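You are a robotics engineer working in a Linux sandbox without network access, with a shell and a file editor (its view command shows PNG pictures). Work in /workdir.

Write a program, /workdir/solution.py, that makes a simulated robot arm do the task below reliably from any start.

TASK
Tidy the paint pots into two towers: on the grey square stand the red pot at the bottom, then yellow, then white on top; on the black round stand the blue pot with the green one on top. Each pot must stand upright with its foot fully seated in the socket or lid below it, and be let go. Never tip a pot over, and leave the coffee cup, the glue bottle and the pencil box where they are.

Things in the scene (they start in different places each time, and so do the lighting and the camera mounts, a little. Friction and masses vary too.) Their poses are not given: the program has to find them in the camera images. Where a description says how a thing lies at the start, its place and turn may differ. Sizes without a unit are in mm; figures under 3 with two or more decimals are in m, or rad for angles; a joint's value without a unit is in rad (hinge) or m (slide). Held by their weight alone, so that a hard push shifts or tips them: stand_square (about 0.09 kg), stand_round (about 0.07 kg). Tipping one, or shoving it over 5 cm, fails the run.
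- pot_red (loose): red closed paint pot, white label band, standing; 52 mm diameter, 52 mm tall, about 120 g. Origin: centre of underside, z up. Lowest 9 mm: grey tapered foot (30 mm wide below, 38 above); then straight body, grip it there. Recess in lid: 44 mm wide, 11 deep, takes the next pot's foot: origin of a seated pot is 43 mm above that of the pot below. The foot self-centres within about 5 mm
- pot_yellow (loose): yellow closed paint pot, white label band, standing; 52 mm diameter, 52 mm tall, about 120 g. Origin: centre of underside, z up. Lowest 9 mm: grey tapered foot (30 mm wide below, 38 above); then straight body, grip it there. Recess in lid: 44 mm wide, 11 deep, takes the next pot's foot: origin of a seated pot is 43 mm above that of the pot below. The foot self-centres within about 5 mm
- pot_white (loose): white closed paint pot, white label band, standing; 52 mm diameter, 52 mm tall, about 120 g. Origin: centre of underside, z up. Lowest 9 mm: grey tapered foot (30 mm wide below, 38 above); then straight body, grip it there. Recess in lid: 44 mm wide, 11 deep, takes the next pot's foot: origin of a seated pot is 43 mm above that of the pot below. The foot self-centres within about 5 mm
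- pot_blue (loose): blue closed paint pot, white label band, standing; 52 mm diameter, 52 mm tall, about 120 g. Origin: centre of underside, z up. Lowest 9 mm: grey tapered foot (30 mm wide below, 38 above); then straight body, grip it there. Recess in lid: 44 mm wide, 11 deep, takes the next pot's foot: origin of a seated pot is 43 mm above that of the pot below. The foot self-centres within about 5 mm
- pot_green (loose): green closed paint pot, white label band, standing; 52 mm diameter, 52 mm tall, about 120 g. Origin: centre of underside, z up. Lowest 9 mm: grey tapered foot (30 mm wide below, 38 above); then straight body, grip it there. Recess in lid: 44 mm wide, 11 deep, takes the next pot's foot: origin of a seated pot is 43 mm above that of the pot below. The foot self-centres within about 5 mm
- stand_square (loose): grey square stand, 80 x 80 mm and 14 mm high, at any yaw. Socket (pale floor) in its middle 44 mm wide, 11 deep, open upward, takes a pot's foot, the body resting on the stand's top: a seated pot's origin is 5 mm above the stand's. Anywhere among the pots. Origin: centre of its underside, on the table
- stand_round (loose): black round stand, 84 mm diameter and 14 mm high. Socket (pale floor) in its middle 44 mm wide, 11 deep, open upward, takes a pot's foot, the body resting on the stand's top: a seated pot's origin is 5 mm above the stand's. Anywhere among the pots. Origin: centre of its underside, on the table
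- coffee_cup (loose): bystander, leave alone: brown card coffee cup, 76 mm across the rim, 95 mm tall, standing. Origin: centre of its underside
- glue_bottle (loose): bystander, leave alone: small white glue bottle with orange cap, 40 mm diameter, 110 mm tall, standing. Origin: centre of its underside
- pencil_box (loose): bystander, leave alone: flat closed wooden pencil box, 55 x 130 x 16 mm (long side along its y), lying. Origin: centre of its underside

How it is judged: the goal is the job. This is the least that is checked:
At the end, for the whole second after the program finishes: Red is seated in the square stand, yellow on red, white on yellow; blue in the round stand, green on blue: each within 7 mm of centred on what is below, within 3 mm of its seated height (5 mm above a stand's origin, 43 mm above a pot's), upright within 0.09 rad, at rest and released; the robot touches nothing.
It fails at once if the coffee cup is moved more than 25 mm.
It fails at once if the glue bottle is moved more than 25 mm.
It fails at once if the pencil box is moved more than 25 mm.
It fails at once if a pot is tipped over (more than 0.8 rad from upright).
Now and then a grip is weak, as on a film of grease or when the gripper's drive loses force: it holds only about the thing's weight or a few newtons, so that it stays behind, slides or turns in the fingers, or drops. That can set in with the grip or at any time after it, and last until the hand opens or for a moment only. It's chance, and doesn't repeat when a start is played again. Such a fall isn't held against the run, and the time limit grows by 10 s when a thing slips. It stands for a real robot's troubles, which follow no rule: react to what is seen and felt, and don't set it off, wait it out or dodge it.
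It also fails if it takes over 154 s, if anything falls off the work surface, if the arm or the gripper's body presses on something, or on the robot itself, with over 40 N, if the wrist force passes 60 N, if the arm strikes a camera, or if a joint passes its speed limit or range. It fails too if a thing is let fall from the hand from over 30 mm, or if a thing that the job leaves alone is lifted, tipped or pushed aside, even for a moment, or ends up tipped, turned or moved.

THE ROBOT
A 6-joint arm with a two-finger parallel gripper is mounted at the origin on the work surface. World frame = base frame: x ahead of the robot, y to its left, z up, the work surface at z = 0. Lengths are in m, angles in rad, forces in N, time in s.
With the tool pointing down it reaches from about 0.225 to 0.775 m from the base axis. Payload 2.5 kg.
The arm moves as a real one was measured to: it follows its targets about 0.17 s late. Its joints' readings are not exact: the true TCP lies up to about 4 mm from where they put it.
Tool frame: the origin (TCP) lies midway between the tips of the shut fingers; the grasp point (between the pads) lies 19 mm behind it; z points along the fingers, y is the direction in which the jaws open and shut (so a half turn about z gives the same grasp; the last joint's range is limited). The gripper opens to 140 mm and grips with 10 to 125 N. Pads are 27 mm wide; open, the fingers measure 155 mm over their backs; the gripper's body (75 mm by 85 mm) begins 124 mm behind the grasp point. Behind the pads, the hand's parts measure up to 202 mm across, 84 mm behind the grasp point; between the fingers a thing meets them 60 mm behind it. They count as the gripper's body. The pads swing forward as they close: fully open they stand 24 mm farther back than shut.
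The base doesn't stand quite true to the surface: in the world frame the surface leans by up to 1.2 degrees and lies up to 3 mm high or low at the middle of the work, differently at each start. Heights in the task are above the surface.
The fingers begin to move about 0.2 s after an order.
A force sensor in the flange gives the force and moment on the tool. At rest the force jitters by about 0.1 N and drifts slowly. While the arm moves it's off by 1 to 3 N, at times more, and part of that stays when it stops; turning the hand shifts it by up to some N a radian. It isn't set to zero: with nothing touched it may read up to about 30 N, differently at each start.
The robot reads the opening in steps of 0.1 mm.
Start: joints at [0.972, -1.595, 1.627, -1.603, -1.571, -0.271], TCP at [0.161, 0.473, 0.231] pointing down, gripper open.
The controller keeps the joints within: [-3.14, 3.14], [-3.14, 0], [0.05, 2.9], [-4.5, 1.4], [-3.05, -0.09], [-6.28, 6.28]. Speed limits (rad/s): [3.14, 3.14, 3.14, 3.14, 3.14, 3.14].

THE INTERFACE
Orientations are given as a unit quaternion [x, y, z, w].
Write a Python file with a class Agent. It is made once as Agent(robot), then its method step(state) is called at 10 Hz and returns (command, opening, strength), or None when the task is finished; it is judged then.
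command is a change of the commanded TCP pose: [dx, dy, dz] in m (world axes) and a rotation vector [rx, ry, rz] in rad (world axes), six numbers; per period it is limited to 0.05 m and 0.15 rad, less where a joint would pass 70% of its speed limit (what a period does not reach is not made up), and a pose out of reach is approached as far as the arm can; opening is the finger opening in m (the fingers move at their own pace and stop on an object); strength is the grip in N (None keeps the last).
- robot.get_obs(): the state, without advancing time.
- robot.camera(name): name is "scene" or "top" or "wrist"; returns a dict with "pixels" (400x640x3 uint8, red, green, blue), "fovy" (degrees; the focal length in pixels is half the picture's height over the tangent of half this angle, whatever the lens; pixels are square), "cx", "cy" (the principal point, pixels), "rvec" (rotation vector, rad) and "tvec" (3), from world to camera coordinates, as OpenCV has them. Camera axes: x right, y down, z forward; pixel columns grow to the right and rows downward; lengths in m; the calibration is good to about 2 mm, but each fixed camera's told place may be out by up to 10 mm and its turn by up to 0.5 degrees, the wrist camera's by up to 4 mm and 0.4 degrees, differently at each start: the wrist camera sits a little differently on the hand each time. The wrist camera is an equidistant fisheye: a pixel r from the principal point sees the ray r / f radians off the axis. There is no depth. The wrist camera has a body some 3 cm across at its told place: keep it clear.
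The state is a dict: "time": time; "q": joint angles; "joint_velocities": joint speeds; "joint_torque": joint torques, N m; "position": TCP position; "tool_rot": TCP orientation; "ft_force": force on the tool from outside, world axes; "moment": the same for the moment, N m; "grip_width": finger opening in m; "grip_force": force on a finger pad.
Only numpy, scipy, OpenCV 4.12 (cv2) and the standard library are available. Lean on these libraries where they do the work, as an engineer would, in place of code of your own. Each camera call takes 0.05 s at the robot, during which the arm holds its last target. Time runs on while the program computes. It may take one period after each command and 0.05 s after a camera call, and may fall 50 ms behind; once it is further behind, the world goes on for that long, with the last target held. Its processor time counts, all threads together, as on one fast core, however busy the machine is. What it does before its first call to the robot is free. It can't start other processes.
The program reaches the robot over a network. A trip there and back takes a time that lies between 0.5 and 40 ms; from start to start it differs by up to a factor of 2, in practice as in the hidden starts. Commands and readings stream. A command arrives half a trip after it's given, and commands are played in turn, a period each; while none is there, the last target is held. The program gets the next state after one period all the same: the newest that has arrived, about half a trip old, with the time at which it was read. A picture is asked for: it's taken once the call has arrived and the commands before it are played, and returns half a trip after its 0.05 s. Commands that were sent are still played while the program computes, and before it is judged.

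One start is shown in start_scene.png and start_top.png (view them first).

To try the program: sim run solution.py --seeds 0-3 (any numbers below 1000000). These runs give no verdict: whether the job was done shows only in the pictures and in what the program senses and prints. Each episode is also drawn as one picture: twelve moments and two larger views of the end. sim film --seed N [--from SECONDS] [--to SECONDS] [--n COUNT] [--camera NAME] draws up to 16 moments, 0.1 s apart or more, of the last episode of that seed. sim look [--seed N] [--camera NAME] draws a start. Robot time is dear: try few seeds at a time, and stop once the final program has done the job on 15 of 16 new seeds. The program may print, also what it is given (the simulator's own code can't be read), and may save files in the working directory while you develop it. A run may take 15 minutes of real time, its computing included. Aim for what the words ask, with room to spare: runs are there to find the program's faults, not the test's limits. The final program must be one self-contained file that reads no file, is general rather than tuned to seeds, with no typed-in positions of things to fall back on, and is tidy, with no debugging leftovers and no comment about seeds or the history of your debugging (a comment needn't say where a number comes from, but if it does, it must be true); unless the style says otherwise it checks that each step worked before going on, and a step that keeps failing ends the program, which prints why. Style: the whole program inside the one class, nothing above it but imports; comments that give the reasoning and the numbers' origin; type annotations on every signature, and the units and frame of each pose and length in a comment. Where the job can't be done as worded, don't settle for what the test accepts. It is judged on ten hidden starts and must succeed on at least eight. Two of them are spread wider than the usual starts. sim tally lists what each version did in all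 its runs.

View /workdir/start_scene.png

View /workdir/start_top.png

```bash
cd /workdir; ls -la; sim --help; sim run --help; sim look --help; sim film --help; nproc; python3 -V
```

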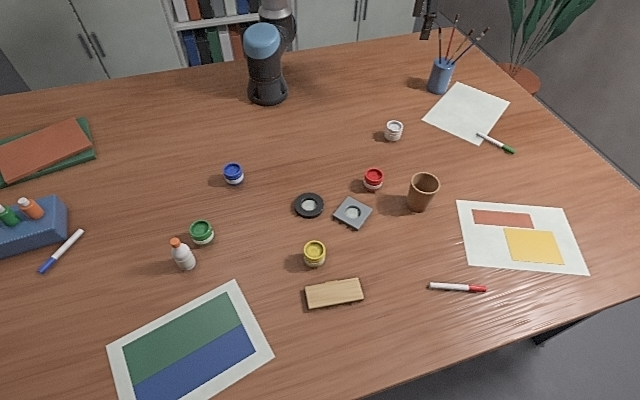

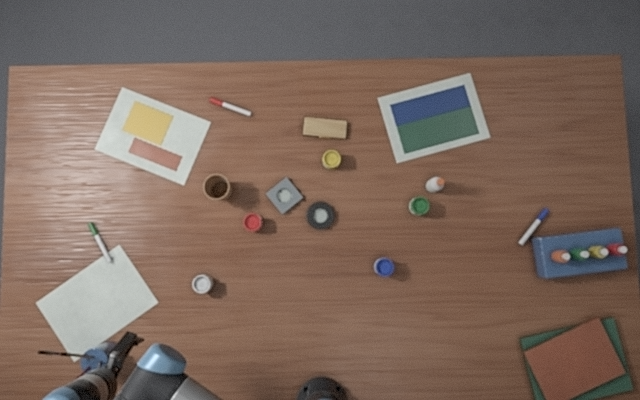

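```text
total 728
drwxr-xr-x  3 agent agent   4096 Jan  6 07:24 .
drwxr-xr-x 23 root  root    4096 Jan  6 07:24 ..
drwxr-xr-x  2 agent agent   4096 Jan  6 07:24 pics
-rw-r--r--  1 agent agent 373959 Jan  1  1970 start_scene.png
-rw-r--r--  1 agent agent 354294 Jan  1  1970 start_top.png
usage: sim [-h] {run,look,film,tally} ...

positional arguments:
  {run,look,film,tally}

options:
  -h, --help            show this help message and exit
usage: sim run [-h] [--seeds SEEDS] [--film] program

positional arguments:
  program

options:
  -h, --help     show this help message and exit
  --seeds SEEDS
  --film
usage: sim look [-h] [--seed SEED] [--camera CAMERA]

options:
  -h, --help       show this help message and exit
  --seed SEED
  --camera CAMERA
usage: sim film [-h] [--seed SEED] [--from START] [--to STOP] [--n N]
                [--camera CAMERA]

options:
  -h, --help       show this help message and exit
  --seed SEED
  --from START
  --to STOP
  --n N
  --camera CAMERA
4
Python 3.13.15
```

```bash
cd /workdir; for s in 1 2 3 4 5 6; do sim look --seed $s --camera top; done; sim look --seed 1 --camera wrist; sim look --seed 1; ls pics; python3 -c "import cv2,scipy,numpy;print(cv2.__version__,scipy.__version__,numpy.__version__)"; pip list 2>/dev/null
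```

```text
picture: /workdir/pics/look_1.png
picture: /workdir/pics/look_2.png
picture: /workdir/pics/look_3.png
picture: /workdir/pics/look_4.png
picture: /workdir/pics/look_5.png
picture: /workdir/pics/look_6.png
picture: /workdir/pics/look_7.png
picture: /workdir/pics/look_8.png
look_1.png
look_2.png
look_3.png
look_4.png
look_5.png
look_6.png
look_7.png
look_8.png
4.12.0 1.16.1 2.3.5
```

```bash
cd /workdir; python3 -c "
import cv2,numpy as np
im=[cv2.imread(f'pics/look_{i}.png') for i in range(1,9)]
print([i.shape for i in im])
cv2.imwrite('m.png',np.vstack([np.hstack(im[i:i+2]) for i in range(0,8,2)]))"
```

View /workdir/m.png

```text
[(400, 640, 3), (400, 640, 3), (400, 640, 3), (400, 640, 3), (400, 640, 3), (400, 640, 3), (400, 640, 3), (400, 640, 3)]
```

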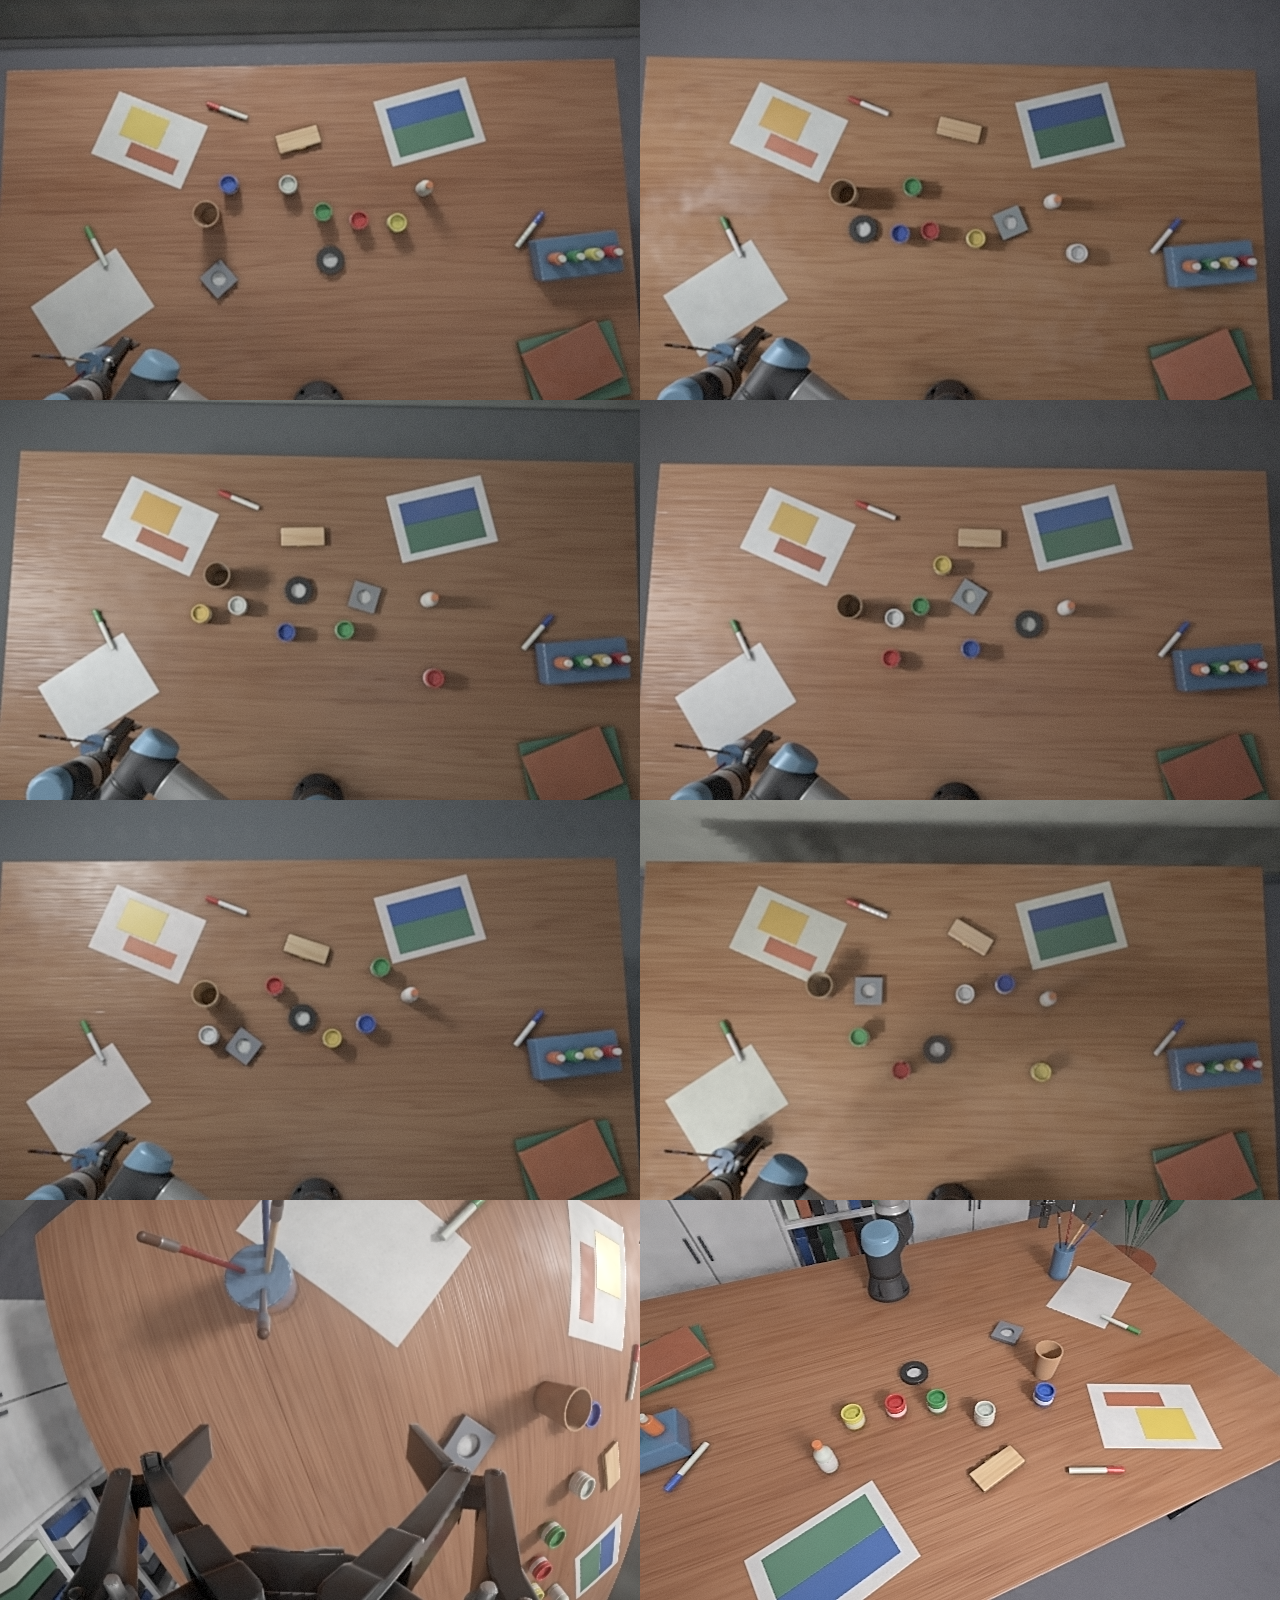

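```bash
cd /workdir; mkdir -p d; cat > probe.py <<'E'
import numpy as np, pickle, time, os
from scipy.spatial.transform import Rotation as R
class Agent:
    def __init__(s, robot):
        s.r=robot; s.log=[]; s.tr=[]; s.g=s.run(); s.id=str(int(time.time()*1000)%10**8)
    def snap(s,*names):
        for n in names:
            c=s.r.camera(n); s.log.append((n,c,s.r.get_obs()))
    def mv(s,p,yaw,op):
        Rt=R.from_euler('z',yaw)*R.from_euler('x',np.pi)
        d=np.array(p)-s.p; rv=(Rt*s.R.inv()).as_rotvec()
        n=int(max(np.linalg.norm(d)/0.02,np.linalg.norm(rv)/0.08,4))
        u=np.linspace(0,1,n+1); u=np.diff(3*u**2-2*u**3)
        for k in u: yield np.r_[d*k,rv*k],op,40
        s.p=np.array(p); s.R=Rt
        for k in range(6): yield np.zeros(6),op,40
        print(p,s.s['position'],s.s['q'],s.s['ft_force'],s.s['grip_width'])
    def run(s):
        s.p=np.array(s.s['position']); s.R=R.from_quat(s.s['tool_rot'])
        print(s.s, s.R.as_matrix())
        s.snap('top','scene','wrist')
        n,c,o=s.log[-1]; Rc=R.from_rotvec(c['rvec']); C=-Rc.inv().apply(c['tvec'])
        print({k:v for k,v in c.items() if k!='pixels'}, s.R.inv().apply(C-s.p), (s.R.inv()*Rc.inv()).as_matrix())
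        for n,c,o in s.log[:2]:
            print(n,c['fovy'],c['cx'],c['cy'],-R.from_rotvec(c['rvec']).inv().apply(c['tvec']))
        y0=np.arctan2(*s.R.as_matrix()[[1,0],0]); print(y0)
        s.y0=y0
        yield from s.mv([0.42,0.15,0.2],y0-0.8,0.09); s.snap('wrist','top','scene')
        yield from s.mv([0.45,-0.1,0.14],y0-1.6,0.0); s.snap('wrist')
        pickle.dump((s.log,s.tr),open(f'd/p{s.id}.pk','wb')); print(s.id)
    def step(s,st):
        s.s=st; s.tr.append(st)
        return next(s.g,None)
E
sim run probe.py --seeds 1-2; ls d
```

```text
seed 1: ran (6.07 s)
  peaks (forces smoothed over 0.04 s; joint_speed as a share of its limit): {'wrist_N': 1.07, 'joint_speed': 0.24}
  printed:
    {'time': 0.0, 'q': array([ 0.9717  , -1.5945  ,  1.6272  , -1.6035  , -1.5708  , -0.271296]), 'joint_velocities': array([-4.56106468e-05, -4.10434195e-05, -2.16635783e-04, -3.27611659e-04,
            1.49079586e-03,  1.13929483e-03]), 'joint_torque': array([-4.36183255e-01, -2.22572760e+01, -2.37055796e+01, -2.69465132e+00,
            2.18815360e-03,  3.72524838e-02]), 'position': array([0.16097712, 0.47338655, 0.23119886]), 'tool_rot': array([8.13007153e-01, 5.82253698e-01, 2.35524255e-06, 1.09501160e-06]), 'ft_force': array([ 0.67448199, -5.78585158, -2.43194005]), 'moment': array([-0.05047502,  0.02820677, -0.06057438]), 'grip_force': 0.0, 'grip_width': 0.14003000000000002} [[ 3.21961262e-01  9.46752843e-01  5.10480718e-06]
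     [ 9.46752843e-01 -3.21961262e-01  9.62192848e-07]
     [ 2.55450898e-06  4.52320189e-06 -1.00000000e+00]]
    {'fovy': 65.70646984690485, 'cx': 318.3068854155303, 'cy': 197.27677113941147, 'rvec': array([-2.86807751,  0.4739981 ,  0.05697968]), 'tvec': array([-0.00485356,  0.45539227,  0.57817381])} [ 0.07853876  0.00490063 -0.22371901] [[ 1.88636733e-04 -9.71976303e-01 -2.35078777e-01]
     [ 9.99999927e-01  2.61208196e-04 -2.77572729e-04]
     [ 3.31198618e-04 -2.35078707e-01  9.71976281e-01]]
    top 42.28997002240279 312.0135783452131 200.92591112823462 [0.43990601 0.01687714 1.5510255 ]
    scene 59.51108573909823 315.8939131606492 201.6575185979107 [ 1.11253122 -0.19401272  0.76253434]
    1.2429959999990297
    [0.42, 0.15, 0.2] [0.41999423 0.15000341 0.19999599] [ 0.03786  -1.723536  1.823676 -1.670928 -1.5708   -0.405156] [-2.57556918 -5.30981057 -2.64346726] 0.08998
    [0.45, -0.1, 0.14] [ 0.45000088 -0.09998902  0.14000491] [-0.513588 -1.658664  1.923192 -1.835328 -1.5708   -0.156636] [-4.91815402 -4.10521091 -2.9456498 ] 0.0
    20349156
seed 2: ran (6.1 s)
  peaks (forces smoothed over 0.04 s; joint_speed as a share of its limit): {'wrist_N': 1.08, 'joint_speed': 0.24}
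  printed:
    {'time': 0.0, 'q': array([ 0.9717  , -1.5945  ,  1.6272  , -1.6035  , -1.5708  , -0.271296]), 'joint_velocities': array([-0.00018578, -0.00021992,  0.0003485 ,  0.00028512,  0.00029841,
           -0.00056261]), 'joint_torque': array([ 1.27840584e-01, -2.33120330e+01, -2.36655155e+01, -2.65601572e+00,
           -2.27616913e-02, -2.87690691e-02]), 'position': array([0.16097712, 0.47338655, 0.23119886]), 'tool_rot': array([8.13007153e-01, 5.82253698e-01, 2.35524255e-06, 1.09501160e-06]), 'ft_force': array([-0.24718302, -1.8580106 , -8.16789626]), 'moment': array([ 0.06660382,  0.11340983, -0.02608232]), 'grip_force': 0.0, 'grip_width': 0.14003000000000002} [[ 3.21961262e-01  9.46752843e-01  5.10480718e-06]
     [ 9.46752843e-01 -3.21961262e-01  9.62192848e-07]
     [ 2.55450898e-06  4.52320189e-06 -1.00000000e+00]]
    {'fovy': 65.70646984690485, 'cx': 318.3068854155303, 'cy': 197.27677113941147, 'rvec': array([-2.86807747,  0.47399786,  0.05697969]), 'tvec': array([-0.00485317,  0.45539329,  0.57817304])} [ 0.07853961  0.00490015 -0.22371798] [[ 1.88796611e-04 -9.71976283e-01 -2.35078859e-01]
     [ 9.99999927e-01  2.61367062e-04 -2.77549365e-04]
     [ 3.31213271e-04 -2.35078789e-01  9.71976262e-01]]
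    top 42.28997002240279 312.0135783452131 200.92591112823462 [0.42368609 0.00860423 1.55721119]
    scene 59.51108573909823 315.8939131606492 201.6575185979107 [ 1.11054387 -0.17624982  0.7937456 ]
    1.2429959999990297
    [0.42, 0.15, 0.2] [0.41999423 0.15000341 0.19999599] [ 0.03786  -1.723536  1.823676 -1.670928 -1.5708   -0.405144] [-1.10991213 -2.64345917 -8.14427584] 0.08998
    [0.45, -0.1, 0.14] [ 0.45000088 -0.09998902  0.14000491] [-0.513588 -1.658664  1.923192 -1.835328 -1.5708   -0.156636] [-1.37240518 -1.87985784 -7.67703819] 0.0
    20349450
seed 1 drawn, picture: /workdir/pics/film_2_1.png
seed 2 drawn, picture: /workdir/pics/film_2_2.png
2 run
p20349156.pk
p20349450.pk
```

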